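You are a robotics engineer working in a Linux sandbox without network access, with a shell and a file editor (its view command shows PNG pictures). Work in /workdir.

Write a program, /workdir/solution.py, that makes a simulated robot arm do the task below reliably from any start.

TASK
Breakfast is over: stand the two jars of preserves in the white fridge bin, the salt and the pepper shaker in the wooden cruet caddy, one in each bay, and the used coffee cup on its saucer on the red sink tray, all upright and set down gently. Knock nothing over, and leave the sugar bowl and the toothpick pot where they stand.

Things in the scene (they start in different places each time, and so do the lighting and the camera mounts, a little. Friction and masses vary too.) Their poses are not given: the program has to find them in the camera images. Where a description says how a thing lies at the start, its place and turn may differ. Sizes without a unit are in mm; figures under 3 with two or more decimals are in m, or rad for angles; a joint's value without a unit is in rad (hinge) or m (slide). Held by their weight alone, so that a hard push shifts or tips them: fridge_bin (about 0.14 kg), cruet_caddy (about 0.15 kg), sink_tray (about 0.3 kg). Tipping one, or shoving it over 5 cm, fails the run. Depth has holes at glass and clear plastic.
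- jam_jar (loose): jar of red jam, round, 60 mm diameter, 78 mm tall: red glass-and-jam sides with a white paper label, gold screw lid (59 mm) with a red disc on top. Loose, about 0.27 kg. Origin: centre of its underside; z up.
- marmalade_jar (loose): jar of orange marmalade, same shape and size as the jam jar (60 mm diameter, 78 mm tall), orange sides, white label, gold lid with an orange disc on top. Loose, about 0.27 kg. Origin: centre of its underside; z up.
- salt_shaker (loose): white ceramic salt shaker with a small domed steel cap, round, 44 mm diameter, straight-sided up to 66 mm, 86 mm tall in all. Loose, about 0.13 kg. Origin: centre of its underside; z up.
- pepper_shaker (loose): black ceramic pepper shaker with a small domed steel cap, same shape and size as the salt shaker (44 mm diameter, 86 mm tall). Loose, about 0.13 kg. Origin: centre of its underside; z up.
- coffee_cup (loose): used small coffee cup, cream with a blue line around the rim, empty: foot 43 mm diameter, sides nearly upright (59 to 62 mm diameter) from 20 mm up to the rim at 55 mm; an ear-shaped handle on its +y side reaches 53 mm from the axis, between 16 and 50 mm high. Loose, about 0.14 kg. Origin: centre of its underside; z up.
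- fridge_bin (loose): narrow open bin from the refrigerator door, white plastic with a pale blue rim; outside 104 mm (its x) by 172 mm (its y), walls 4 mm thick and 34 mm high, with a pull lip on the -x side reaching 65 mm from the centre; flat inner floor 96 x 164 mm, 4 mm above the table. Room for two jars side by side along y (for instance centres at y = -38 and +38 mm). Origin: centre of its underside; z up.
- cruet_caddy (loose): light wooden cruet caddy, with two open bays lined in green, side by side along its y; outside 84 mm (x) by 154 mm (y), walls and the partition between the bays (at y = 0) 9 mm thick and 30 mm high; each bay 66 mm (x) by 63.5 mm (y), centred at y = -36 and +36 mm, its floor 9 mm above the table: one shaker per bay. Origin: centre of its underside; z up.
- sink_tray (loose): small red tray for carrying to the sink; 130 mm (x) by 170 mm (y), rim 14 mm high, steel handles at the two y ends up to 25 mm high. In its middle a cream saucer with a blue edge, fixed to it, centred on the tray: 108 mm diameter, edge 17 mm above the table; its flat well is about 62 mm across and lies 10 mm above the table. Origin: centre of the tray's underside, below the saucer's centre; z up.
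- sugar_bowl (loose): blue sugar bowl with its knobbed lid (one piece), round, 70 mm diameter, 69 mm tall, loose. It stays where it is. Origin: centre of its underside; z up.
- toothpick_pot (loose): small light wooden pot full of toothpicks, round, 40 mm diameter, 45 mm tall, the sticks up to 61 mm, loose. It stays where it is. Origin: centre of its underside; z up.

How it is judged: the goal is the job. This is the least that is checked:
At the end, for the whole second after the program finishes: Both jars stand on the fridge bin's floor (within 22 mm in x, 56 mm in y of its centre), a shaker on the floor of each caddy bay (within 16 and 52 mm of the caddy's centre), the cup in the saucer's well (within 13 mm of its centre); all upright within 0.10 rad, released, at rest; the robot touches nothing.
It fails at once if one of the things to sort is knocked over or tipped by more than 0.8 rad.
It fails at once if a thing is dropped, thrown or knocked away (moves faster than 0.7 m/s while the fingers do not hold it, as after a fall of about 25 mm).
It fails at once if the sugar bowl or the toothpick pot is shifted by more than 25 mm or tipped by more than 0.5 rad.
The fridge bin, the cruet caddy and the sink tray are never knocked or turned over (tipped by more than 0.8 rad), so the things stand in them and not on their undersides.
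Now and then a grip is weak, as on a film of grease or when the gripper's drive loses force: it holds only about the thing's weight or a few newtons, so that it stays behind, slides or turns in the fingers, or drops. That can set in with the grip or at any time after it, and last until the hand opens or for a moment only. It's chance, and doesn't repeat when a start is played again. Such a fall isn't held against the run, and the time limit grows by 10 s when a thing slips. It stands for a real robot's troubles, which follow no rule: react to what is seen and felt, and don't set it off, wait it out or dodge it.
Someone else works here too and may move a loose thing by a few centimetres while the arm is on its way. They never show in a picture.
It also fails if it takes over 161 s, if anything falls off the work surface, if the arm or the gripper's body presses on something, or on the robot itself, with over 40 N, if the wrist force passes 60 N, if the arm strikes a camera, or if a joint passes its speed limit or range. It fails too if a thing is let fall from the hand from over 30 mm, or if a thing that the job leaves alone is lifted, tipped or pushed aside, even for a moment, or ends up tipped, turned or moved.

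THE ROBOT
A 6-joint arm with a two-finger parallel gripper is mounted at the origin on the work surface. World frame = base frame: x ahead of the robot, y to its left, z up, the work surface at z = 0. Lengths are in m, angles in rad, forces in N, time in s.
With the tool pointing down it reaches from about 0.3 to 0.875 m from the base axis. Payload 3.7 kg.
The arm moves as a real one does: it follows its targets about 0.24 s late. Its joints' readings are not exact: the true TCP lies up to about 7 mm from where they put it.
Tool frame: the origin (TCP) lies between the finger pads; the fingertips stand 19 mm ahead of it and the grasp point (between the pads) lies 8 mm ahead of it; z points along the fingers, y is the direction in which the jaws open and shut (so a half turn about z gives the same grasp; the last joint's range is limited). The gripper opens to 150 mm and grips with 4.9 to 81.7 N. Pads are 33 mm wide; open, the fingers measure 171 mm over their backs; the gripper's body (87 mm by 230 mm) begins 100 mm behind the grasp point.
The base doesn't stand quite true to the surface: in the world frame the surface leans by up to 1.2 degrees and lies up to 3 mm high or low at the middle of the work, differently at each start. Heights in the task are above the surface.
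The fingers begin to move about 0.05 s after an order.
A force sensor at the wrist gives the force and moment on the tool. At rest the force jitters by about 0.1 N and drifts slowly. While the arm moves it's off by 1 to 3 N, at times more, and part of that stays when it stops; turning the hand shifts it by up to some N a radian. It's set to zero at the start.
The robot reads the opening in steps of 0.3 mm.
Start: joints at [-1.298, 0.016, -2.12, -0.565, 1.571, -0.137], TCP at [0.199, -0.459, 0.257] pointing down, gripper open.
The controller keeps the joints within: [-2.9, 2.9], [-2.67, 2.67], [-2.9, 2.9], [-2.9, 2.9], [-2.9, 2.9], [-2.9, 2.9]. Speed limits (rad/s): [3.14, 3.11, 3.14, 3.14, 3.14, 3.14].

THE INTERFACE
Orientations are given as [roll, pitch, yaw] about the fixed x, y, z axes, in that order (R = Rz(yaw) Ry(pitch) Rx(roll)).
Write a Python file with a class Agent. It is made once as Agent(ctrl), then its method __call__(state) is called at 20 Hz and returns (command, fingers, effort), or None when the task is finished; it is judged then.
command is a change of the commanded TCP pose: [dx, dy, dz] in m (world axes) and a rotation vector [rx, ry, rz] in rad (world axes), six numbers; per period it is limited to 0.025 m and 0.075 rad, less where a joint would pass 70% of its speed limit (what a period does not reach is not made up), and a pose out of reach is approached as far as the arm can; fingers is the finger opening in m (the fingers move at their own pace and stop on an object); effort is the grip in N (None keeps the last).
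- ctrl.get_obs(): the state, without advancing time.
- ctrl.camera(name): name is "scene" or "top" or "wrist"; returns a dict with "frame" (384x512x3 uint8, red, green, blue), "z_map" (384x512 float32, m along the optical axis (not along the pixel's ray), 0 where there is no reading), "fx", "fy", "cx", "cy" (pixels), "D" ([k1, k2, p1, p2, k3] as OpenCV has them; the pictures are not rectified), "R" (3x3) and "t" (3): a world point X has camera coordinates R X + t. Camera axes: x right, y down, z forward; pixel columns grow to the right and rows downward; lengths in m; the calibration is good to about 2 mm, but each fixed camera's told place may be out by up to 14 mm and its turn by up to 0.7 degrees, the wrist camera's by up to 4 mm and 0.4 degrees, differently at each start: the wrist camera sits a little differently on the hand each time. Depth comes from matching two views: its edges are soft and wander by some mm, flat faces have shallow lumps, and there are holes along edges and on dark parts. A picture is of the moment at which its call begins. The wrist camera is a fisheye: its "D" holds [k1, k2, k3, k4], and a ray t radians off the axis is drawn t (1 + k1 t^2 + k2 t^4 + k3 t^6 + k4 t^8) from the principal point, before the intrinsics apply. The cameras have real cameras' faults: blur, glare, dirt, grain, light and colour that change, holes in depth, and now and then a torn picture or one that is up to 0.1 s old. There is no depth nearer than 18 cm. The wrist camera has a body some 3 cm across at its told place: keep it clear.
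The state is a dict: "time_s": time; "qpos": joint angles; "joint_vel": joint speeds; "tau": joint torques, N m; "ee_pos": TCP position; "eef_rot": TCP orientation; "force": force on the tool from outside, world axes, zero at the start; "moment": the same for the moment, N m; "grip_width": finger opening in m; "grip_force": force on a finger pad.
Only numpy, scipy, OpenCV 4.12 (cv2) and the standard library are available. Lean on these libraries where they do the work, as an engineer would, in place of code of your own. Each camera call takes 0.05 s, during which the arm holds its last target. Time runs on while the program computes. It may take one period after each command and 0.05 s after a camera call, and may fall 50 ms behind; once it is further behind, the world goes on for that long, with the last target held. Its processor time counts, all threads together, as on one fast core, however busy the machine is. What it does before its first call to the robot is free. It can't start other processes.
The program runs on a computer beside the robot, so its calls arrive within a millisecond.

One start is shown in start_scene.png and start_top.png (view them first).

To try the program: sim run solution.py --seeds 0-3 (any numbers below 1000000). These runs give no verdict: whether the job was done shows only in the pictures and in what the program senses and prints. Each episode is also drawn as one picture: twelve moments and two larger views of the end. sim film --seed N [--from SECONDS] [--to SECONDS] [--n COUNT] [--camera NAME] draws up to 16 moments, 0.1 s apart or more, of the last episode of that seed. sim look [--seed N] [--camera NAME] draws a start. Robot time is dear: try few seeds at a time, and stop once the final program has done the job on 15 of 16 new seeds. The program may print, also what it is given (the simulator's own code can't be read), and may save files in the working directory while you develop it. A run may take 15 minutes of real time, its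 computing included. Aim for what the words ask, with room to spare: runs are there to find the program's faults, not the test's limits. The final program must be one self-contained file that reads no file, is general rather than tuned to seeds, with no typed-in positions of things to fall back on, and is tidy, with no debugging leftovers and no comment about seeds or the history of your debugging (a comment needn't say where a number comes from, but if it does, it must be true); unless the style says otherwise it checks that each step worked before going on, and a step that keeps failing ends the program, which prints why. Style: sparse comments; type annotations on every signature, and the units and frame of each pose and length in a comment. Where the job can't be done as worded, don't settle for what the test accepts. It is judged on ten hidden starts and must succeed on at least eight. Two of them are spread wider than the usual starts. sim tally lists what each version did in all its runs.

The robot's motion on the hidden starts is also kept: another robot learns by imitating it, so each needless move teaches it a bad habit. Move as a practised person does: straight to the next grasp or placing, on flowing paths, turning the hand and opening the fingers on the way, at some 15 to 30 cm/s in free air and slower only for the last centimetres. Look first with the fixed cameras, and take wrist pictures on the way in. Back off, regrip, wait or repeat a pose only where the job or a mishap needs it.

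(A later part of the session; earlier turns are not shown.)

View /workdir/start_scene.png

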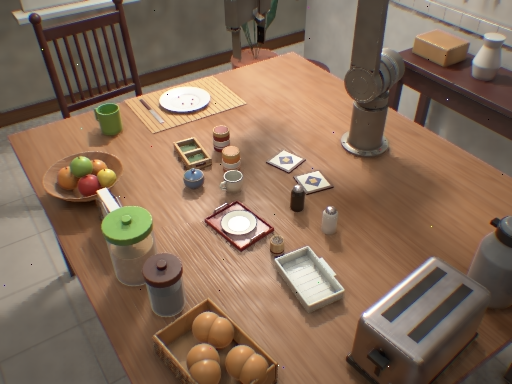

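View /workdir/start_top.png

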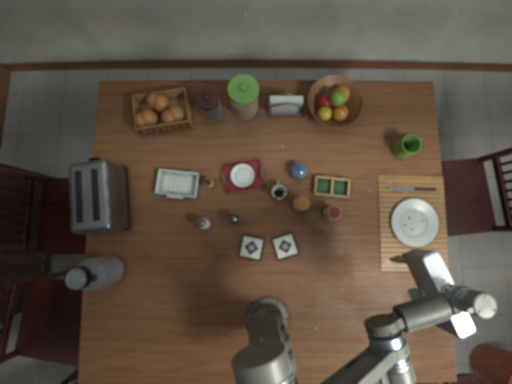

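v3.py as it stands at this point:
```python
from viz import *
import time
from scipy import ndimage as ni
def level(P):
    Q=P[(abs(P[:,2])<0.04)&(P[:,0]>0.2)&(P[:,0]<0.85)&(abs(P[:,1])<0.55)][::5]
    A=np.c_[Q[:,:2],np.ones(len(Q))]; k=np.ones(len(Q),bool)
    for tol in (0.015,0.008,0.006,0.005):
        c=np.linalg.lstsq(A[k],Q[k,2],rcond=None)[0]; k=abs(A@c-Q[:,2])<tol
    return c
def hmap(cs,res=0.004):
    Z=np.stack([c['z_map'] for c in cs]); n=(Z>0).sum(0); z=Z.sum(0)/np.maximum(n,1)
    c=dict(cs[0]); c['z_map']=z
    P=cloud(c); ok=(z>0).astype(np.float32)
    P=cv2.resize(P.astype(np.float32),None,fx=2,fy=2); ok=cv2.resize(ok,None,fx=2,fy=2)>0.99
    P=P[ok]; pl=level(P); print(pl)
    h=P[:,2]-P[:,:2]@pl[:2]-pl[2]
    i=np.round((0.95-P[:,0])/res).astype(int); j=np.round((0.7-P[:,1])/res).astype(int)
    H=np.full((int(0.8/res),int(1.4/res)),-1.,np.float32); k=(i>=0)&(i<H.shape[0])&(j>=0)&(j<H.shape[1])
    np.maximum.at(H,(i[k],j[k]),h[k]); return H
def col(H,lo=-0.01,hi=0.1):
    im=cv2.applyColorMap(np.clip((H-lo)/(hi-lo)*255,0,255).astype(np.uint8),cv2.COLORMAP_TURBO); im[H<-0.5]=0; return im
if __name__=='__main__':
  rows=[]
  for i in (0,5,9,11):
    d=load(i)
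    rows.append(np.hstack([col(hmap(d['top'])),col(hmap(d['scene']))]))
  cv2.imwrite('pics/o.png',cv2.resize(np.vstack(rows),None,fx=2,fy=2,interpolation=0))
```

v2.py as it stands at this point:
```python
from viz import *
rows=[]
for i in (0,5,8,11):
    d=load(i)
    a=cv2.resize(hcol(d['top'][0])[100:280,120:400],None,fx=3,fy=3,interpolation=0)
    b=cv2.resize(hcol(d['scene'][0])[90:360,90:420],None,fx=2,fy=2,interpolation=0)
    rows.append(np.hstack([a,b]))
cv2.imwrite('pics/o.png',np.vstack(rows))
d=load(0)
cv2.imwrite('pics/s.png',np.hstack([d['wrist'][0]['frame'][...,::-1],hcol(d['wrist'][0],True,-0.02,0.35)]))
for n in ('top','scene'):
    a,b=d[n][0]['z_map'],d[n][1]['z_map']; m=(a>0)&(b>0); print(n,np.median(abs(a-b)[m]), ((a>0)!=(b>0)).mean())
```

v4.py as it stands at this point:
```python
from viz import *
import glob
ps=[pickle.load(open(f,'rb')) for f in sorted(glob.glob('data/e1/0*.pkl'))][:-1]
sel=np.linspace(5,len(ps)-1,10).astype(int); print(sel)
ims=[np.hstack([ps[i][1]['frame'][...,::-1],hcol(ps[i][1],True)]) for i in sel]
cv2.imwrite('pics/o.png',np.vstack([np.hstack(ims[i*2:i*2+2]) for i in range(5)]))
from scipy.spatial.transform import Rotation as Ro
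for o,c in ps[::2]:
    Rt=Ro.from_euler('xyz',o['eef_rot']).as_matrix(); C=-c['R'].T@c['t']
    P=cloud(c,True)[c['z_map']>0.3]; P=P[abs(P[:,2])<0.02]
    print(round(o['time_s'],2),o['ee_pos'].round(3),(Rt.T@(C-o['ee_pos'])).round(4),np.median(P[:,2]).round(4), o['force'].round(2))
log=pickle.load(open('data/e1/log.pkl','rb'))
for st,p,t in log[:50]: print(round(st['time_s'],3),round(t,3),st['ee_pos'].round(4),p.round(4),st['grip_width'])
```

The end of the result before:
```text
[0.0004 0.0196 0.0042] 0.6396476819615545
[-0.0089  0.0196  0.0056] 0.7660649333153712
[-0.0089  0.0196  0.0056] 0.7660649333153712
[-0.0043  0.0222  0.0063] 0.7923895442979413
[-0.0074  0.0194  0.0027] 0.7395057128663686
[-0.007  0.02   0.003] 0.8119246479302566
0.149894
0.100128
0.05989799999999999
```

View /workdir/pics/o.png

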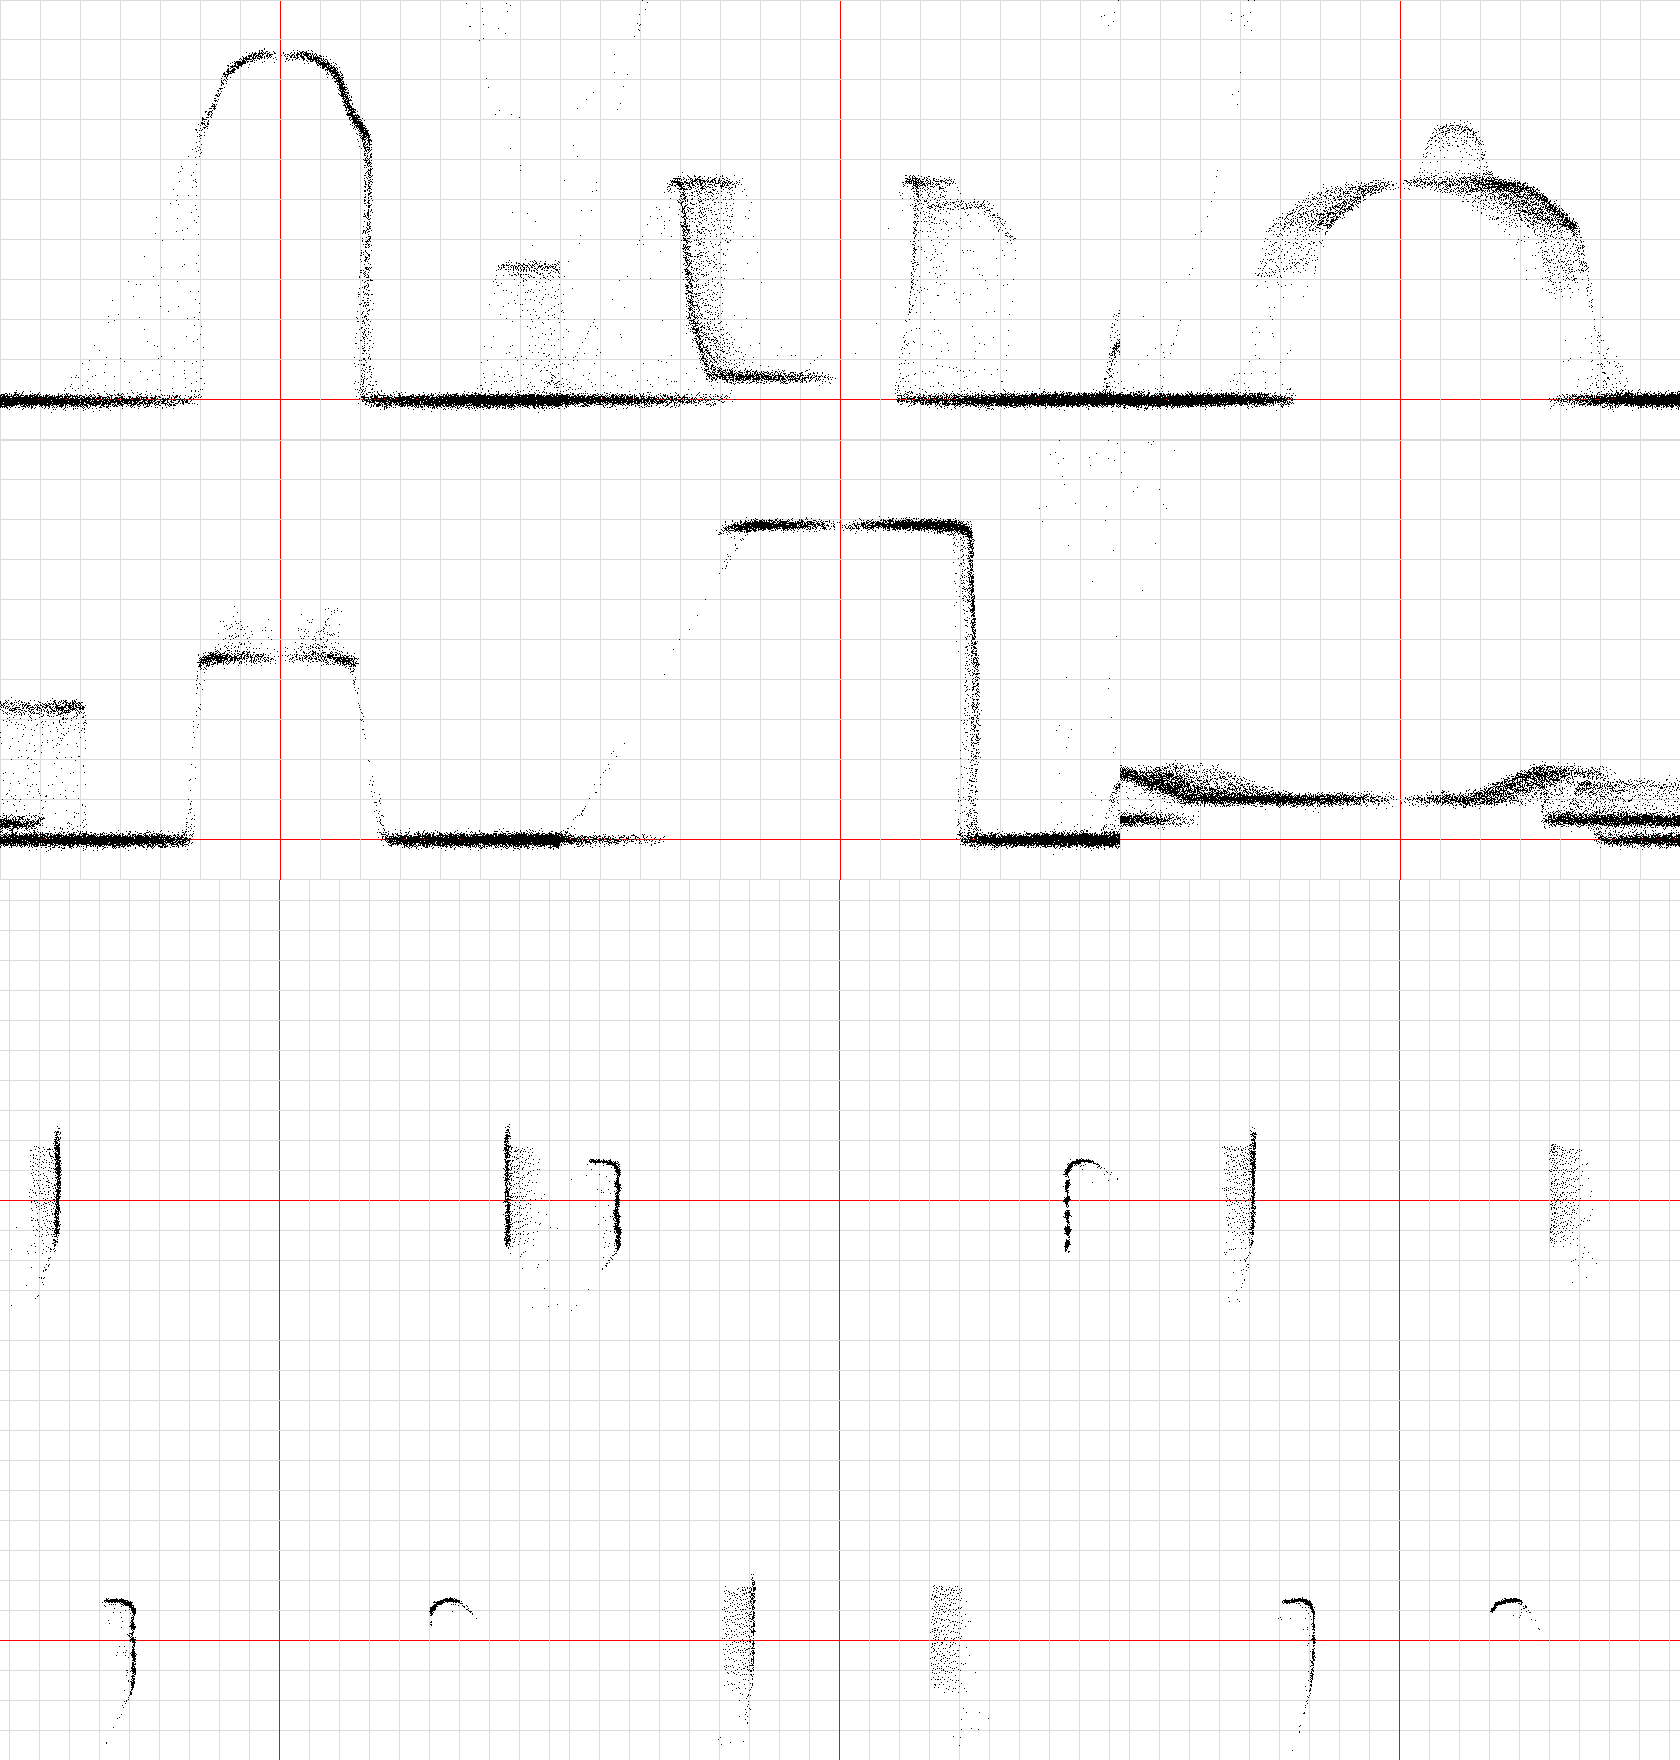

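```bash
cd /workdir; cat > part1.py <<'E'
"""Clears the breakfast table: jars into the fridge bin, shakers into the caddy, cup onto its saucer.

Units: m, rad, N, s. A planar pose is [x, y, yaw] and a hand pose [x, y, z, yaw] of the TCP with
the tool pointing down, both in the world frame. A "height" is measured from the table's surface.
The "hand frame" has its origin at the TCP, x towards the wrist camera, y along the jaws, z up.
"""
from __future__ import annotations

import itertools
from collections import deque
from collections.abc import Callable, Generator
from dataclasses import dataclass, field
from typing import Any

import cv2
import numpy as np
from scipy import ndimage, optimize
from scipy.spatial import cKDTree
from scipy.spatial.transform import Rotation

cv2.setNumThreads(1)

Array = np.ndarray
Picture = dict[str, Any]
Command = tuple[Array, float, float]

# Height maps: world x and y of the first cell, extent and cell sizes (m).
MAP_ORIGIN = np.array([0.10, -0.72])
MAP_SIZE = np.array([0.92, 1.44])
FINE, COARSE = 0.002, 0.004
TURNS = 48  # templates per full turn

# Round things: (radius, height) corners of the outline seen from above, axis outwards (m).
PROFILES = {
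    "jar": [(0.0, 0.078), (0.030, 0.078)],
    "shaker": [(0.0, 0.086), (0.008, 0.0855), (0.014, 0.082), (0.0175, 0.073), (0.022, 0.066)],
    "cup": [(0.0, 0.006), (0.019, 0.006), (0.025, 0.020), (0.0275, 0.055), (0.031, 0.055)],
    "bowl": [(0.0, 0.069), (0.008, 0.066), (0.009, 0.054), (0.020, 0.052), (0.035, 0.040)],
    "pot": [(0.0, 0.047), (0.020, 0.046)],
}
INVENTORY = ["jar", "jar", "shaker", "shaker", "bowl", "cup", "bin", "caddy", "pot", "tray"]


@dataclass(frozen=True)
class Job:
    holder: str
    slots: tuple[float, ...]  # y of each place in the holder's frame (m)
    floor: float  # height of the holder's floor (m)
    play: tuple[float, float]  # how far from its place the thing may stand, holder's x and y (m)
    grasp: float  # TCP above the thing's underside when gripping (m)


JOBS = {
    "jar": Job("bin", (-0.039, 0.039), 0.004, (0.019, 0.014), 0.061),
    "shaker": Job("caddy", (-0.036, 0.036), 0.009, (0.013, 0.013), 0.057),
    "cup": Job("tray", (0.0,), 0.010, (0.007, 0.007), 0.041),
}


class Failure(Exception):
    """A step kept failing; the message says which."""


def wrap(angle: Any) -> Any:
    return (angle + np.pi) % (2 * np.pi) - np.pi


def turn(yaw: float) -> Array:
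    c, s = np.cos(yaw), np.sin(yaw)
    return np.array([[c, -s], [s, c]])


def shape_height(kind: str, x: Array, y: Array) -> Array:
    """Height (m) of a thing's upper surface at x, y (m) in its own frame; 0 beside it."""
    r = np.hypot(x, y)

    def box(half_x: float, half_y: float, at_x: float = 0.0, at_y: float = 0.0) -> Array:
        return (abs(x - at_x) <= half_x) & (abs(abs(y) - at_y) <= half_y)

    if kind == "bin":
        rim = box(0.053, 0.087) | box(0.007, 0.030, at_x=-0.058)
        return np.select([box(0.047, 0.081), rim], [0.004, 0.034])
    if kind == "caddy":
        return np.select([box(0.033, 0.0317, at_y=0.0362), box(0.042, 0.077)], [0.009, 0.030])
    if kind == "tray":
        parts = [r <= 0.054, box(0.028, 0.003, at_y=0.085), box(0.061, 0.081), box(0.065, 0.085)]
        return np.select(parts, [np.interp(r, [0.031, 0.052], [0.010, 0.017]), 0.025, 0.005, 0.014])
    height = np.interp(r, *np.transpose(PROFILES[kind]), right=0.0)
    if kind == "cup":
        handle = (abs(x) <= 0.005) & (y > 0.030) & (y <= 0.053)
        height = np.where(handle, np.interp(y, [0.046, 0.053], [0.049, 0.040]), height)
    return height


class Model:
    """A kind of thing as height images in its own frame, blurred as a camera of given sharpness sees it."""

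    HALF = 124  # half width of the images, in cells of 1 mm

    def __init__(self, kind: str, blur_mm: float) -> None:
        x, y = np.mgrid[-self.HALF:self.HALF + 1, -self.HALF:self.HALF + 1] * 0.001
        sharp = shape_height(kind, x, y).astype(np.float32)
        solid = sharp > 0
        self.top = float(sharp.max())
        self.radius = float(np.hypot(x, y)[solid].max())
        self.is_round = kind in PROFILES and kind != "cup"
        self.body = np.stack([x, y, sharp], -1)[::3, ::3][sharp[::3, ::3] > 0.012]
        grow = 2 * round(blur_mm / 2) + 1
        soft = cv2.GaussianBlur(cv2.dilate(sharp, np.ones((grow, grow))), (0, 0), blur_mm)
        support = ndimage.distance_transform_edt(~solid) <= 6 + 2 * blur_mm
        self.layers = np.dstack([soft, *np.gradient(soft, 0.001), support]).astype(np.float32)
        self.mass = float((soft ** 2).sum()) * 1e-6
        self.reach = self.radius + 0.006 + 0.002 * blur_mm
        n = int(self.reach / COARSE)
        grid = np.moveaxis(np.mgrid[-n:n + 1, -n:n + 1] * COARSE, 0, -1)
        self.templates = []
        for k in range(1 if self.is_round else TURNS):
            layers = self.sample(grid @ turn(2 * np.pi * k / TURNS))
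            self.templates.append((layers[..., 0].copy(), layers[..., 3].copy()))

    def sample(self, local: Array) -> Array:
        """Height (m), its x and y slopes and the support at a 2-D array of own-frame points (m)."""
        cells = (local[..., ::-1] * 1000 + self.HALF).astype(np.float32)
        return cv2.remap(self.layers, cells, None, cv2.INTER_LINEAR)


@dataclass
class HeightMap:
    heights: Array  # m, NaN where unseen; rows along world x, columns along world y
    cell: float  # m
    origin: Array  # world x, y of the first cell's centre (m)

    @staticmethod
    def of(points: Array, cell: float) -> HeightMap:
        """Keeps the highest of the points [world x, world y, height] (m) in each cell."""
        shape = np.round(MAP_SIZE / cell).astype(int)
        i, j = (np.rint((points[:, k] - MAP_ORIGIN[k]) / cell).astype(int) for k in (0, 1))
        inside = (i >= 0) & (i < shape[0]) & (j >= 0) & (j < shape[1])
        heights = np.full(shape.prod(), -1.0, np.float32)
        np.maximum.at(heights, (i * shape[1] + j)[inside], points[inside, 2].astype(np.float32))
        heights[heights == -1.0] = np.nan
        return HeightMap(heights.reshape(shape), cell, MAP_ORIGIN)

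    def around(self, centre: Array, half: float) -> HeightMap:
        low, high = (np.clip(np.rint((centre[:2] + side - self.origin) / self.cell).astype(int), 0, self.heights.shape)
                     for side in (-half, half + self.cell))
        return HeightMap(self.heights[low[0]:high[0], low[1]:high[1]].copy(), self.cell, self.origin + low * self.cell)

    def places(self) -> Array:
        return np.moveaxis(np.indices(self.heights.shape), 0, -1) * self.cell + self.origin

    def erase(self, model: Model, pose: Array) -> None:
        """Marks the cells under a thing as unseen."""
        if self.heights.size:
            self.heights[model.sample((self.places() - pose[:2]) @ turn(pose[2]))[..., 0] > 0.002] = np.nan


@dataclass
class Fit:
    pose: Array
    misfit: float  # squared height error over the model's squared height
    seen: float  # share of the model that was in view


def search(model: Model, view: HeightMap, turns: list[int], penalty: Callable[[Array, float], Array]) -> Array:
    """The planar pose at which the model best explains a coarse height map, less the penalty."""
    known = np.isfinite(view.heights).astype(np.float32)
    heights = np.nan_to_num(view.heights)
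    places = view.places()
    best, pose = -np.inf, np.zeros(3)
    for k in turns:
        shape, support = model.templates[k % len(model.templates)]
        terms = ((heights, 4 * shape), (known, -shape ** 2), (heights ** 2, -2 * support))
        score = sum(cv2.filter2D(image, -1, kernel, borderType=cv2.BORDER_CONSTANT) for image, kernel in terms)
        yaw = 2 * np.pi * k / TURNS
        score = score * COARSE ** 2 / model.mass - penalty(places, yaw)
        at = np.unravel_index(score.argmax(), score.shape)
        if score[at] > best:
            best, pose = score[at], np.r_[places[at], yaw]
    return pose


def refine(model: Model, view: HeightMap, start: Array) -> Fit:
    """Damped Gauss-Newton fit of the model to a height map; what the view leaves open stays at the start."""
    patch = view.around(start, model.reach)
    known = np.isfinite(patch.heights)
    places, heights = patch.places()[known], patch.heights[known]
    if len(heights) < 20:
        return Fit(start, np.inf, 0.0)
    near = model.sample(((places - start[:2]) @ turn(start[2]))[None])[0, :, 3] > 0.5
    if near.sum() < 20:
        return Fit(start, np.inf, 0.0)
    places, heights, pose = places[near], heights[near], start.copy()
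    damping = 5 * np.diag([1.0, 1.0, 1e3 if model.is_round else 0.03 ** 2])
    for _ in range(8):
        local = (places - pose[:2]) @ turn(pose[2])
        layers = model.sample(local[None])[0]
        slope, error = layers[:, 1:3], heights - layers[:, 0]
        jacobian = np.c_[-slope @ turn(pose[2]).T, slope[:, 0] * local[:, 1] - slope[:, 1] * local[:, 0]]
        pose += np.linalg.solve(jacobian.T @ jacobian + damping, jacobian.T @ error + damping @ (start - pose))
    mass = float((layers[:, 0] ** 2).sum()) + 1e-9
    return Fit(pose, float((error ** 2).sum()) / mass, mass * view.cell ** 2 / model.mass)


def pixel_rays(picture: Picture, fisheye: bool) -> Array:
    """Each pixel's ray in the camera frame, scaled to unit depth."""
    rows, columns = picture["z_map"].shape
    pixels = np.dstack(np.meshgrid(np.arange(columns, dtype=float), np.arange(rows, dtype=float))).reshape(-1, 1, 2)
    matrix = np.array([[picture["fx"], 0, picture["cx"]], [0, picture["fy"], picture["cy"]], [0, 0, 1]])
    undistort = cv2.fisheye.undistortPoints if fisheye else cv2.undistortPoints
    flat = undistort(pixels, matrix, np.asarray(picture["D"], float)).reshape(rows, columns, 2)
    return np.dstack([flat, np.ones((rows, columns))]).astype(np.float32)


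def to_world(picture: Picture, points: Array) -> Array:
    return (points - np.float32(picture["t"])) @ np.float32(picture["R"])


def sharp_pixels(depth: Array) -> Array:
    """Pixels with a reading that is not smeared across a step in depth."""
    valid, kernel = depth > 0, np.ones((3, 3), np.uint8)
    spread = cv2.dilate(depth, kernel) - cv2.erode(np.where(valid, depth, np.float32(9)), kernel)
    behind = depth - cv2.erode(np.where(valid, depth, np.float32(9)), kernel)
    return valid & ((spread < 0.012) | (behind < 0.004))


def fit_table(points: Array, plane: Array, bands: tuple[float, ...]) -> Array | None:
    """The table as z = a x + b y + c (world, m), fitted to the points within ever narrower bands (m) of it."""
    sample = points[::max(1, len(points) // 4000)].astype(float)
    design = np.c_[sample[:, :2], np.ones(len(sample))]
    for band in bands:
        flat = abs(design @ plane - sample[:, 2]) < band
        if flat.sum() < 400:
            return None
        plane = np.linalg.lstsq(design[flat], sample[flat, 2], rcond=None)[0]
    return plane


def above(points: Array, plane: Array) -> Array:
    """World points (m) with z replaced by the height above the plane."""
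    levelled = points.copy()
    levelled[:, 2] -= points[:, :2] @ np.float32(plane[:2]) + np.float32(plane[2])
    return levelled


def overhead_map(pictures: list[Picture]) -> tuple[HeightMap, Array]:
    """The height map and the table's plane from several pictures of the top camera."""
    depths = np.stack([picture["z_map"] for picture in pictures])
    readings = (depths > 0).sum(0)
    depth = (depths.sum(0) / np.maximum(readings, 1)).astype(np.float32)
    points = to_world(pictures[0], pixel_rays(pictures[0], False) * depth[..., None])
    valid = cv2.resize(np.float32(readings > 0), None, fx=2, fy=2) > 0.99
    points = cv2.resize(points, None, fx=2, fy=2)[valid]
    points = points[(points[:, 0] > MAP_ORIGIN[0]) & (abs(points[:, 1]) < -MAP_ORIGIN[1])]
    plane = fit_table(points, np.zeros(3), (0.04, 0.015, 0.008, 0.005, 0.005))
    if plane is None:
        raise Failure("the top camera does not show the table")
    return HeightMap.of(above(points, plane), COARSE), plane


def out_of_reach(places: Array, yaw: float) -> Array:
    distance = np.hypot(places[..., 0], places[..., 1])
    return np.where((distance < 0.26) | (distance > 0.90), np.inf, 0.0)
E
cat > t1.py <<'E'
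from part1 import *
import pickle,time,glob
t=time.time(); M={k:Model(k,3.5) for k in set(INVENTORY)}; print(time.time()-t)
from v3 import col
ims=[]
for s in range(12):
    d=pickle.load(open(f'data/s{s}.pkl','rb')); t=time.process_time()
    v,pl=overhead_map(d['top']); im=cv2.resize(col(np.nan_to_num(v.heights,nan=-1)),None,fx=2,fy=2); out=[]
    for k in INVENTORY:
        m=M[k]; p=search(m,v,list(range(0,1 if m.is_round else TURNS,2)),out_of_reach); f=refine(m,v,p); v.erase(m,f.pose)
        p2=search(m,v,list(range(0,1 if m.is_round else TURNS,2)),out_of_reach) if 1 else p; f2=refine(m,v,p2)
        out.append(f'{k[:3]} {f.misfit:.2f}/{f.seen:.2f}({f2.misfit:.2f})')
        c=((f.pose[:2]-MAP_ORIGIN)/0.002)[::-1].astype(int); e=((f.pose[:2]+turn(f.pose[2])@[0,.06]-MAP_ORIGIN)/0.002)[::-1].astype(int)
        cv2.putText(im,k,c,0,0.5,(255,255,255)); 
        if not m.is_round: cv2.line(im,c,e,(255,255,255))
    print(s,round(time.process_time()-t,2),*out); ims.append(im[80:400,80:650])
cv2.imwrite('pics/o.png',np.vstack([np.hstack(ims[i*3:i*3+3]) for i in range(4)]))
E
OMP_NUM_THREADS=1 python3 t1.py
```

View /workdir/pics/o.png

```text
0.14038777351379395
0 4.93 jar 0.02/0.98(0.04) jar 0.04/0.99(0.12) sha 0.06/0.99(0.05) sha 0.05/0.98(0.20) bow 0.05/0.99(0.43) cup 0.12/1.00(0.35) bin 0.13/1.00(0.42) cad 0.06/1.00(0.34) pot 0.04/1.00(0.42) tra 0.08/1.00(0.28)
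1 4.2 jar 0.03/1.00(0.06) jar 0.06/0.99(0.12) sha 0.05/0.99(0.05) sha 0.05/0.96(0.20) bow 0.02/1.00(0.39) cup 0.10/1.00(0.37) bin 0.10/1.00(0.40) cad 0.07/1.00(0.33) pot 0.06/1.00(0.14) tra 0.07/1.00(0.31)
2 4.16 jar 0.02/0.95(0.05) jar 0.05/0.99(0.12) sha 0.02/0.99(0.04) sha 0.04/0.95(0.26) bow 0.02/0.99(0.40) cup 0.12/1.00(0.40) bin 0.09/0.98(0.42) cad 0.05/1.00(0.35) pot 0.03/1.00(0.38) tra 0.07/1.00(0.32)
3 4.11 jar 0.03/0.99(0.11) jar 0.11/1.00(0.23) sha 0.03/0.99(0.04) sha 0.04/0.94(0.24) bow 0.40/1.00(0.43) cup 0.36/0.99(0.30) bin 0.14/0.99(0.40) cad 0.04/0.70(0.34) pot 0.05/1.00(0.40) tra 0.07/1.00(0.30)
4 4.22 jar 0.02/0.98(0.04) jar 0.04/0.99(0.12) sha 0.02/0.99(0.03) sha 0.03/0.97(0.21) bow 0.03/0.99(0.36) cup 0.12/0.98(0.38) bin 0.12/1.00(0.40) cad 0.05/1.00(0.35) pot 0.04/0.99(0.40) tra 0.08/1.00(0.30)
5 4.36 jar 0.01/0.97(0.04) jar 0.04/0.95(0.13) sha 0.03/0.99(0.04) sha 0.04/1.00(0.25) bow 0.03/1.00(0.39) cup 0.11/0.89(0.35) bin 0.12/0.99(0.40) cad 0.07/1.00(0.36) pot 0.04/1.00(0.39) tra 0.08/1.00(0.32)
6 4.36 jar 0.02/1.00(0.04) jar 0.04/0.99(0.11) sha 0.02/0.97(0.05) sha 0.05/0.97(0.27) bow 0.01/1.00(0.45) cup 0.12/1.00(0.36) bin 0.12/1.00(0.41) cad 0.05/1.00(0.35) pot 0.04/1.00(0.41) tra 0.09/1.00(0.29)
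7 4.81 jar 0.04/1.00(0.04) jar 0.04/0.97(0.12) sha 0.04/1.00(0.04) sha 0.04/0.97(0.22) bow 0.03/0.98(0.41) cup 0.09/0.95(0.38) bin 0.10/1.00(0.43) cad 0.06/1.00(0.37) pot 0.05/1.00(0.42) tra 0.07/1.00(0.30)
8 4.79 jar 0.02/1.00(0.06) jar 0.06/0.97(0.11) sha 0.03/0.98(0.05) sha 0.05/0.98(0.24) bow 0.02/1.00(0.42) cup 0.12/1.00(0.38) bin 0.14/1.00(0.41) cad 0.05/1.00(0.36) pot 0.02/1.00(0.15) tra 0.09/1.00(0.30)
9 4.48 jar 0.01/0.96(0.02) jar 0.02/0.99(0.11) sha 0.03/0.99(0.06) sha 0.06/0.99(0.22) bow 0.02/1.00(0.40) cup 0.11/0.99(0.37) bin 0.11/0.99(0.43) cad 0.06/1.00(0.35) pot 0.04/1.00(0.11) tra 0.08/1.00(0.32)
10 5.08 jar 0.03/0.98(0.04) jar 0.04/0.99(0.11) sha 0.03/0.99(0.04) sha 0.04/0.98(0.22) bow 0.02/1.00(0.41) cup 0.11/1.00(0.38) bin 0.09/0.99(0.42) cad 0.06/1.00(0.37) pot 0.04/0.96(0.40) tra 0.07/1.00(0.30)
11 4.87 jar 0.02/1.00(0.03) jar 0.03/0.97(0.10) sha 0.04/0.98(0.06) sha 0.06/0.97(0.23) bow 0.02/1.00(0.46) cup 0.16/0.96(0.37) bin 0.10/1.00(0.43) cad 0.06/1.00(0.35) pot 0.05/0.99(0.40) tra 0.09/0.98(0.33)
```

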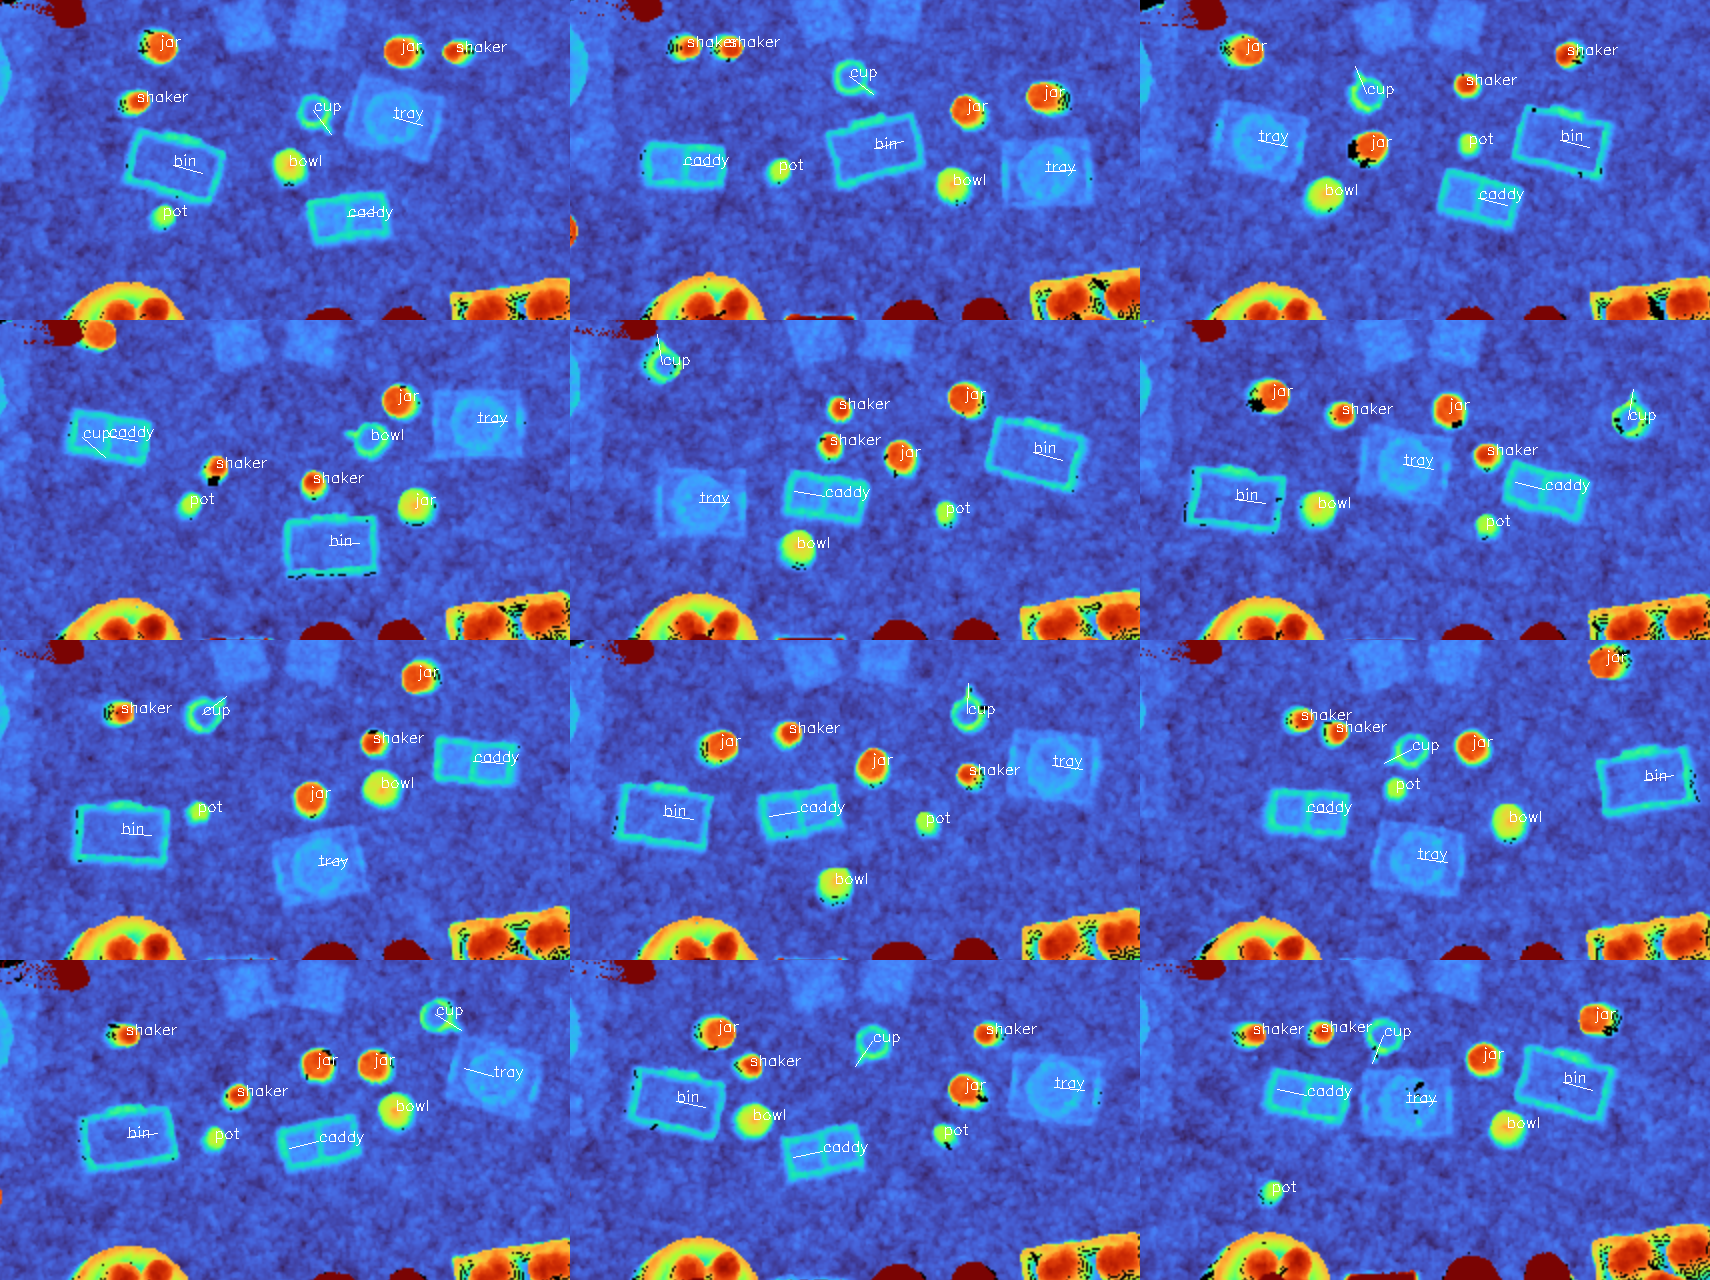

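```bash
cd /workdir; python3 - <<'E'
s=open('part1.py').read()
a=s.index('    known = np.isfinite(view.heights).astype'); b=s.index('        at = np.unravel')
s=s[:a]+'''    heights, places = np.nan_to_num(view.heights), view.places()
    rows, columns = heights.shape
    half = model.templates.shape[-1] // 2
    size = [fft.next_fast_len(max(n + half, 2 * half + 1), real=True) for n in heights.shape]
    spectra = fft.rfft2(np.float32([heights, np.isfinite(view.heights), heights ** 2]), size)
    best, pose = -np.inf, np.zeros(3)
    for k in turns:
        kernels = fft.rfft2(model.templates[k % len(model.templates), :, ::-1, ::-1], size)
        score = fft.irfft2((spectra * kernels).sum(0), size)[half:half + rows, half:half + columns]
        yaw = 2 * np.pi * k / TURNS
        score = score - penalty(places)
'''+s[b:]
s=s.replace("score = score - penalty(places)","score = score - cost").replace("    best, pose = -np.inf, np.zeros(3)\n","    best, pose, cost = -np.inf, np.zeros(3), penalty(places)\n")
s=s.replace("Callable[[Array, float], Array]","Callable[[Array], Array]").replace("def out_of_reach(places: Array, yaw: float)","def out_of_reach(places: Array)")
a=s.index('        self.templates = []'); b=s.index('    def sample')
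s=s[:a]+'''        turned = np.array([self.sample(grid @ turn(2 * np.pi * k / TURNS)) for k in range(1 if self.is_round else TURNS)])
        shape, support = turned[..., 0], turned[..., 3]
        # Correlated with [height, seen, height squared] these give: model seen - 2 * squared error.
        self.templates = np.stack([4 * shape, -shape ** 2, -2 * support], 1) * np.float32(COARSE ** 2 / self.mass)

'''+s[b:]
s=s.replace("from scipy import ndimage","from scipy import fft, ndimage")
s=s.replace('''    valid = cv2.resize(np.float32(readings > 0), None, fx=2, fy=2) > 0.99
''','''    tall, _ = ndimage.label(ndimage.binary_dilation((readings > 0) & (points[..., 2] > 0.12), iterations=2))
    arm = np.isin(tall, np.unique(tall[(readings > 0) & (points[..., 2] > 0.38)]))
    valid = cv2.resize(np.float32((readings > 0) & ~arm), None, fx=2, fy=2) > 0.99
''')
s=s.replace('["jar", "jar", "shaker", "shaker", "bowl", "cup", "bin", "caddy", "pot", "tray"]','["bowl", "jar", "jar", "shaker", "shaker", "bin", "caddy", "tray", "cup", "pot"]')
s=s.replace('''    spread = cv2.dilate(depth, kernel) - cv2.erode(np.where(valid, depth, np.float32(9)), kernel)
    behind = depth - cv2.erode(np.where(valid, depth, np.float32(9)), kernel)
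    return valid & ((spread < 0.012) | (behind < 0.004))''','''    nearest = cv2.erode(np.where(valid, depth, np.float32(np.inf)), kernel)
    return valid & (depth - nearest < 0.006)''')
open('part1.py','w').write(s)
E
sed -i 's/^        p2=search.*/        t0=time.process_time(); p2=search(m,v,list(range(0,1 if m.is_round else TURNS,2)),out_of_reach); f2=refine(m,v,p2); t+=time.process_time()-t0/' t1.py; OMP_NUM_THREADS=1 python3 t1.py
cat > t2.py <<'E'
from part1 import *
import pickle,time,glob
for s in range(12):
    d=pickle.load(open(f'data/s{s}.pkl','rb')); st=d['state']; o=[]
    for c in d['wrist']:
        z=c['z_map']; k=sharp_pixels(z)&(z<0.24); P=to_world(c,(pixel_rays(c,True)*z[...,None])[k])-st['ee_pos']; P[:,:2]=P[:,:2]@turn(st['eef_rot'][2])
        pad=P[(abs(P[:,0])<0.008)&(abs(P[:,2])<0.012)]; l,r=np.median(pad[pad[:,1]>0,1]),np.median(pad[pad[:,1]<0,1]); y=(l+r)/2
        fr=P[(abs(abs(P[:,1]-y)-0.0805)<0.0025)&(abs(P[:,2])<0.012)]
        o.append([y,l-r,np.median(fr[:,0]),np.percentile(P[:,2],1),len(pad)/1000,len(fr)/1000])
    print(s,(np.array(o)*1000).round(1).tolist())
M={k:Model(k,1.4) for k in set(INVENTORY)}; MT={k:Model(k,3.5) for k in set(INVENTORY)}
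d=pickle.load(open(f'data/s0.pkl','rb')); v,pl=overhead_map(d['top']); th=[]
for k in INVENTORY:
    m=MT[k]; p=search(m,v,list(range(0,1 if m.is_round else TURNS,2)),out_of_reach); f=refine(m,v,p); v.erase(m,f.pose); th.append((k,f.pose))
ps=[pickle.load(open(f,'rb')) for f in sorted(glob.glob('data/e1/0*.pkl'))][:-1]
R=pixel_rays(ps[0][1],True); res={i:[] for i in range(10)}
for n,(o,c) in enumerate(ps):
    t=time.process_time()
    z=c['z_map']; k=sharp_pixels(z); P=to_world(c,R[k]*z[k][:,None]); pl=fit_table(P,pl,(0.025,0.008,0.003,0.002,0.0015)); P=above(P,pl); P=P[P[:,2]<0.1]
    F,C=HeightMap.of(P,FINE),HeightMap.of(P,COARSE); t1=time.process_time()-t
    for i,(k,p) in enumerate(th):
        m=M[k]; k0=round(p[2]/2/np.pi*TURNS)
        q=search(m,C.around(p,m.reach+0.06),[0] if m.is_round else list(range(k0-2,k0+3)),lambda x:np.where(np.linalg.norm(x-p[:2],axis=-1)>0.06,np.inf,0))
        f=refine(m,F,q)
        if f.seen>0.15 and f.misfit<0.4: res[i].append((n,*((f.pose[:2]-p[:2])*1000).round(1).tolist(),round(float(f.pose[2]),3),round(f.misfit,2),round(f.seen,2)))
    if n%10==0: print(t1,time.process_time()-t)
for i in res:
    print(th[i][0]); print('  ',*res[i][::2],sep=' ')
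E
OMP_NUM_THREADS=1 python3 t2.py
```

```text
0.1064915657043457
0 0.48 bow 0.05/0.99(0.19) jar 0.02/0.98(0.04) jar 0.04/0.99(0.21) sha 0.06/0.99(0.05) sha 0.05/0.98(0.24) bin 0.13/1.00(0.42) cad 0.06/1.00(0.33) tra 0.07/1.00(0.28) cup 0.12/1.00(0.46) pot 0.04/1.00(0.41)
1 0.47 bow 0.02/1.00(0.18) jar 0.03/1.00(0.06) jar 0.06/0.99(0.20) sha 0.05/0.99(0.05) sha 0.05/0.96(0.20) bin 0.10/1.00(0.40) cad 0.07/1.00(0.34) tra 0.07/1.00(0.27) cup 0.10/1.00(0.14) pot 0.06/1.00(0.15)
2 0.47 bow 0.02/0.99(0.20) jar 0.02/0.95(0.05) jar 0.05/0.99(0.21) sha 0.02/0.99(0.04) sha 0.04/0.95(0.26) bin 0.09/0.98(0.42) cad 0.05/1.00(0.35) tra 0.07/1.00(0.28) cup 0.12/1.00(0.19) pot 0.03/1.00(0.38)
3 0.5 bow 0.02/0.99(0.18) jar 0.03/0.99(0.06) jar 0.06/0.99(0.23) sha 0.03/0.99(0.04) sha 0.04/0.94(0.24) bin 0.14/0.99(0.38) cad 0.04/1.00(0.34) tra 0.07/1.00(0.26) cup 0.12/1.00(0.12) pot 0.05/1.00(0.40)
4 0.54 bow 0.03/0.99(0.17) jar 0.02/0.98(0.04) jar 0.04/0.99(0.26) sha 0.02/0.99(0.03) sha 0.03/0.97(0.25) bin 0.12/1.00(0.40) cad 0.05/1.00(0.35) tra 0.08/1.00(0.29) cup 0.11/0.98(0.44) pot 0.04/0.99(0.40)
5 0.5 bow 0.03/1.00(0.17) jar 0.01/0.97(0.04) jar 0.04/0.95(0.19) sha 0.03/0.99(0.04) sha 0.04/1.00(0.25) bin 0.12/0.99(0.40) cad 0.07/1.00(0.34) tra 0.08/1.00(0.32) cup 0.11/0.89(0.14) pot 0.04/1.00(0.39)
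6 0.52 bow 0.01/1.00(0.17) jar 0.02/1.00(0.04) jar 0.04/0.99(0.20) sha 0.02/0.97(0.05) sha 0.05/0.97(0.27) bin 0.12/1.00(0.41) cad 0.05/1.00(0.35) tra 0.09/1.00(0.28) cup 0.12/1.00(0.47) pot 0.04/1.00(0.41)
7 0.52 bow 0.03/0.98(0.19) jar 0.04/1.00(0.04) jar 0.04/0.97(0.21) sha 0.04/1.00(0.04) sha 0.04/0.97(0.25) bin 0.10/1.00(0.43) cad 0.06/1.00(0.37) tra 0.07/1.00(0.31) cup 0.09/0.95(0.20) pot 0.05/1.00(0.42)
8 0.55 bow 0.02/1.00(0.18) jar 0.02/1.00(0.06) jar 0.06/0.97(0.23) sha 0.03/0.98(0.05) sha 0.05/0.98(0.24) bin 0.14/1.00(0.41) cad 0.05/1.00(0.35) tra 0.09/1.00(0.27) cup 0.12/1.00(0.19) pot 0.02/1.00(0.42)
9 0.5 bow 0.02/1.00(0.17) jar 0.01/0.96(0.02) jar 0.02/0.99(0.23) sha 0.03/0.99(0.06) sha 0.06/0.99(0.22) bin 0.11/0.99(0.42) cad 0.06/1.00(0.34) tra 0.09/1.00(0.31) cup 0.11/0.99(0.46) pot 0.04/1.00(0.41)
10 0.53 bow 0.02/1.00(0.19) jar 0.03/0.98(0.04) jar 0.04/0.99(0.24) sha 0.03/0.99(0.04) sha 0.04/0.98(0.26) bin 0.09/0.99(0.42) cad 0.06/1.00(0.36) tra 0.07/1.00(0.32) cup 0.11/1.00(0.24) pot 0.04/0.96(0.41)
11 0.68 bow 0.02/1.00(0.19) jar 0.02/1.00(0.03) jar 0.03/0.97(0.20) sha 0.03/0.98(0.06) sha 0.06/0.97(0.29) bin 0.10/1.00(0.43) cad 0.06/1.00(0.35) tra 0.09/0.98(0.26) cup 0.16/0.96(0.43) pot 0.05/0.99(0.39)
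0 [[-0.8, 149.6, 12.8, -15.0, 528.0, 200.0], [-0.8, 149.9, 12.8, -14.9, 525.0, 196.0], [-0.9, 149.6, 13.0, -15.1, 546.0, 207.0]]
1 [[2.5, 150.7, 13.4, -16.3, 516.0, 196.0], [2.5, 150.5, 13.5, -15.9, 570.0, 209.0], [2.5, 150.3, 13.4, -16.0, 578.0, 209.0]]
2 [[-0.8, 150.8, 11.8, -16.8, 560.0, 192.0], [-0.9, 150.8, 11.8, -17.2, 532.0, 204.0], [-0.9, 150.8, 11.8, -17.2, 506.0, 199.0]]
3 [[-0.1, 150.4, 15.3, -14.8, 578.0, 192.0], [0.0, 150.3, 15.4, -15.0, 575.0, 203.0], [-0.0, 150.5, 15.3, -15.1, 550.0, 203.0]]
4 [[0.0, 150.0, 15.6, -19.2, 529.0, 224.0], [0.1, 149.9, 15.8, -19.1, 563.0, 213.0], [0.1, 149.7, 15.8, -18.9, 546.0, 217.0]]
5 [[-1.0, 149.6, 18.0, -17.1, 516.0, 187.0], [-1.2, 149.6, 18.1, -17.7, 525.0, 172.0], [-1.2, 149.7, 18.0, -18.1, 462.0, 180.0]]
6 [[-1.2, 150.4, 14.7, -13.5, 561.0, 186.0], [-1.3, 150.4, 14.9, -13.5, 506.0, 190.0], [-1.2, 150.3, 14.8, -13.8, 531.0, 193.0]]
7 [[1.1, 150.1, 14.6, -15.1, 494.0, 212.0], [1.1, 150.4, 14.7, -15.8, 444.0, 191.0], [1.1, 150.1, 14.5, -15.2, 500.0, 213.0]]
8 [[1.0, 150.0, 14.2, -14.8, 554.0, 193.0], [1.2, 150.0, 14.3, -15.0, 522.0, 199.0], [1.1, 150.3, 14.2, -15.4, 553.0, 207.0]]
9 [[-1.7, 149.5, 15.5, -14.8, 620.0, 182.0], [-1.8, 149.5, 15.6, -14.3, 606.0, 193.0], [-1.7, 149.7, 15.7, -14.5, 628.0, 200.0]]
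10 [[2.6, 150.4, 12.7, -18.6, 444.0, 227.0], [2.5, 150.3, 12.9, -18.6, 355.0, 211.0], [2.7, 150.2, 12.8, -18.7, 464.0, 205.0]]
11 [[-1.3, 150.0, 11.7, -18.5, 558.0, 212.0], [-1.4, 150.0, 11.8, -17.7, 505.0, 213.0], [-1.4, 150.0, 11.8, -18.1, 584.0, 213.0]]
0.021265478999999754 0.04625572999999994
0.020209338999999993 0.04914381000000034
0.02115165000000019 0.04896657900000001
0.02358631099999986 0.06491572999999917
0.02132925100000005 0.0432322910000007
0.01974253100000034 0.05367677100000012
bowl
   (11, -18.0, 7.6, 0.0, 0.03, 0.3) (19, -17.7, 7.1, 0.0, 0.23, 0.22) (21, -16.6, 5.7, 0.0, 0.02, 0.75) (23, -16.5, 5.8, 0.0, 0.02, 0.76) (25, -16.5, 5.7, 0.0, 0.02, 0.74) (27, -16.0, 5.6, 0.0, 0.02, 0.84) (29, -16.3, 5.4, -0.0, 0.01, 0.91) (31, -15.4, 2.8, 0.0, 0.0, 0.93) (33, -14.8, 2.2, -0.0, 0.0, 0.93) (35, -15.1, 2.3, -0.0, 0.0, 0.92) (37, -16.0, 2.6, 0.0, 0.01, 0.85) (45, -15.7, 6.4, 0.0, 0.01, 0.31) (47, -15.7, 3.3, 0.0, 0.01, 0.83) (49, -14.7, 3.6, 0.0, 0.02, 0.81) (51, -14.8, 3.5, -0.0, 0.01, 0.81) (53, -14.2, 3.7, 0.0, 0.02, 0.77) (55, -13.7, 5.1, 0.0, 0.08, 0.3)
jar
   (3, -7.6, 7.5, 0.0, 0.06, 0.35) (5, -6.8, 6.4, -0.0, 0.02, 0.93) (7, -7.7, 5.9, 0.0, 0.01, 0.72)
jar
   (30, -17.2, -5.2, -0.0, 0.12, 0.17) (32, -16.6, -5.8, -0.0, 0.01, 0.81) (34, -16.6, -5.9, 0.0, 0.01, 0.79) (36, -16.4, -5.6, 0.0, 0.01, 0.74) (54, -17.5, -2.7, 0.0, 0.01, 0.94) (56, -17.4, -2.7, 0.0, 0.01, 0.94)
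shaker
   (0, -6.2, 8.5, -0.0, 0.02, 0.63) (2, -5.8, 7.8, 0.0, 0.02, 0.68) (4, -5.9, 8.6, -0.0, 0.02, 0.73) (6, -6.5, 8.7, 0.0, 0.01, 0.87) (8, -7.2, 7.2, 0.0, 0.01, 0.86) (10, -7.2, 6.7, -0.0, 0.02, 0.83) (12, -7.4, 4.9, -0.0, 0.01, 0.81) (14, -7.8, 5.1, -0.0, 0.01, 0.82) (16, -7.8, 4.9, -0.0, 0.01, 0.81) (18, -7.8, 4.8, -0.0, 0.02, 0.8)
shaker
   (55, -19.3, -2.9, 0.0, 0.08, 0.2)
bin
   (1, -10.9, 12.5, 6.056, 0.21, 0.2) (3, -8.6, 11.2, 6.013, 0.16, 0.5) (5, -9.3, 10.9, 6.024, 0.1, 0.76) (7, -10.2, 10.6, 6.024, 0.08, 0.77) (9, -10.3, 10.3, 6.023, 0.08, 0.93) (11, -11.0, 9.4, 6.023, 0.08, 0.87) (13, -11.5, 8.7, 6.023, 0.09, 0.9) (15, -11.5, 8.6, 6.026, 0.09, 0.87) (17, -11.6, 8.6, 6.023, 0.08, 0.93) (19, -11.4, 7.7, 6.026, 0.08, 0.82) (21, -11.6, 7.3, 6.024, 0.1, 0.7) (23, -11.6, 7.3, 6.022, 0.09, 0.74) (25, -11.5, 7.3, 6.025, 0.1, 0.72) (27, -10.9, 7.0, 6.027, 0.09, 0.76) (29, -11.0, 6.7, 6.023, 0.11, 0.9) (31, -9.8, 6.8, 6.029, 0.1, 0.69) (33, -9.3, 6.9, 6.034, 0.14, 0.51) (35, -9.4, 6.8, 6.035, 0.12, 0.54) (37, -9.7, 7.6, 6.024, 0.14, 0.49) (39, -9.5, 7.3, 6.03, 0.14, 0.21) (41, -11.4, 8.8, 6.006, 0.2, 0.18) (43, -10.3, 8.1, 6.022, 0.2, 0.18) (45, -10.7, 8.4, 6.017, 0.12, 0.29)
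caddy
   (9, -17.0, 8.5, 3.271, 0.09, 0.16) (27, -17.4, 4.1, 3.277, 0.06, 0.28) (29, -17.6, 3.9, 3.279, 0.04, 0.46) (31, -17.0, 3.2, 3.278, 0.04, 0.29) (33, -16.9, 3.5, 3.28, 0.04, 0.33) (35, -16.9, 3.5, 3.276, 0.03, 0.34) (37, -16.8, 3.9, 3.28, 0.04, 0.8) (39, -18.2, 4.0, 3.282, 0.04, 0.78) (41, -17.6, 4.3, 3.279, 0.04, 0.59) (43, -17.5, 4.2, 3.28, 0.04, 0.61) (45, -18.1, 4.5, 3.281, 0.03, 0.92) (47, -16.8, 5.3, 3.28, 0.03, 0.89) (49, -16.9, 5.5, 3.283, 0.04, 0.49) (51, -16.7, 5.4, 3.281, 0.04, 0.49)
tray
   (28, -19.2, -0.2, 6.014, 0.13, 0.16) (30, -18.7, -0.2, 6.014, 0.05, 0.81) (32, -18.3, -1.2, 6.018, 0.07, 0.84) (34, -18.4, -1.5, 6.015, 0.06, 0.88) (36, -18.6, -1.7, 6.022, 0.05, 0.82) (38, -18.9, -2.1, 6.028, 0.09, 0.22) (46, -18.6, -0.6, 6.016, 0.04, 0.43) (48, -19.1, -1.2, 6.018, 0.04, 0.68) (50, -19.1, -1.1, 6.02, 0.04, 0.76) (52, -19.1, -1.0, 6.02, 0.06, 0.8) (54, -18.4, -0.3, 6.017, 0.03, 0.9) (56, -18.3, -0.4, 6.017, 0.04, 0.86)
cup
   (24, -16.3, -3.0, 5.431, 0.39, 0.38) (27, -16.0, -2.2, 5.4, 0.22, 0.52) (29, -15.6, -1.6, 5.416, 0.28, 0.56) (31, -16.1, -1.5, 5.435, 0.08, 0.78) (33, -16.0, -1.9, 5.429, 0.09, 0.79) (35, -15.8, -2.2, 5.445, 0.08, 0.78) (37, -15.1, -1.5, 5.41, 0.15, 0.52) (48, -15.5, -0.4, 5.375, 0.14, 0.84) (50, -15.7, -0.1, 5.368, 0.15, 0.83) (52, -16.0, -0.4, 5.369, 0.15, 0.81) (54, -15.3, -0.2, 5.387, 0.11, 0.83) (56, -15.8, 0.2, 5.377, 0.15, 0.84)
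pot
   (5, -11.9, 13.4, -0.0, 0.04, 0.63) (7, -11.4, 12.8, 0.0, 0.02, 0.87) (9, -10.5, 12.1, -0.0, 0.02, 0.91) (11, -11.3, 11.2, -0.0, 0.03, 0.89) (13, -13.0, 10.0, -0.0, 0.03, 0.86) (15, -12.9, 9.7, 0.0, 0.03, 0.87) (17, -12.9, 9.7, -0.0, 0.03, 0.88) (19, -12.0, 9.1, 0.0, 0.02, 0.91) (21, -11.6, 8.3, 0.0, 0.01, 0.93) (23, -11.8, 8.1, 0.0, 0.01, 0.92) (25, -11.5, 8.2, 0.0, 0.01, 0.93) (27, -11.9, 8.1, -0.0, 0.02, 0.88) (29, -12.0, 7.1, -0.0, 0.03, 0.87)
```

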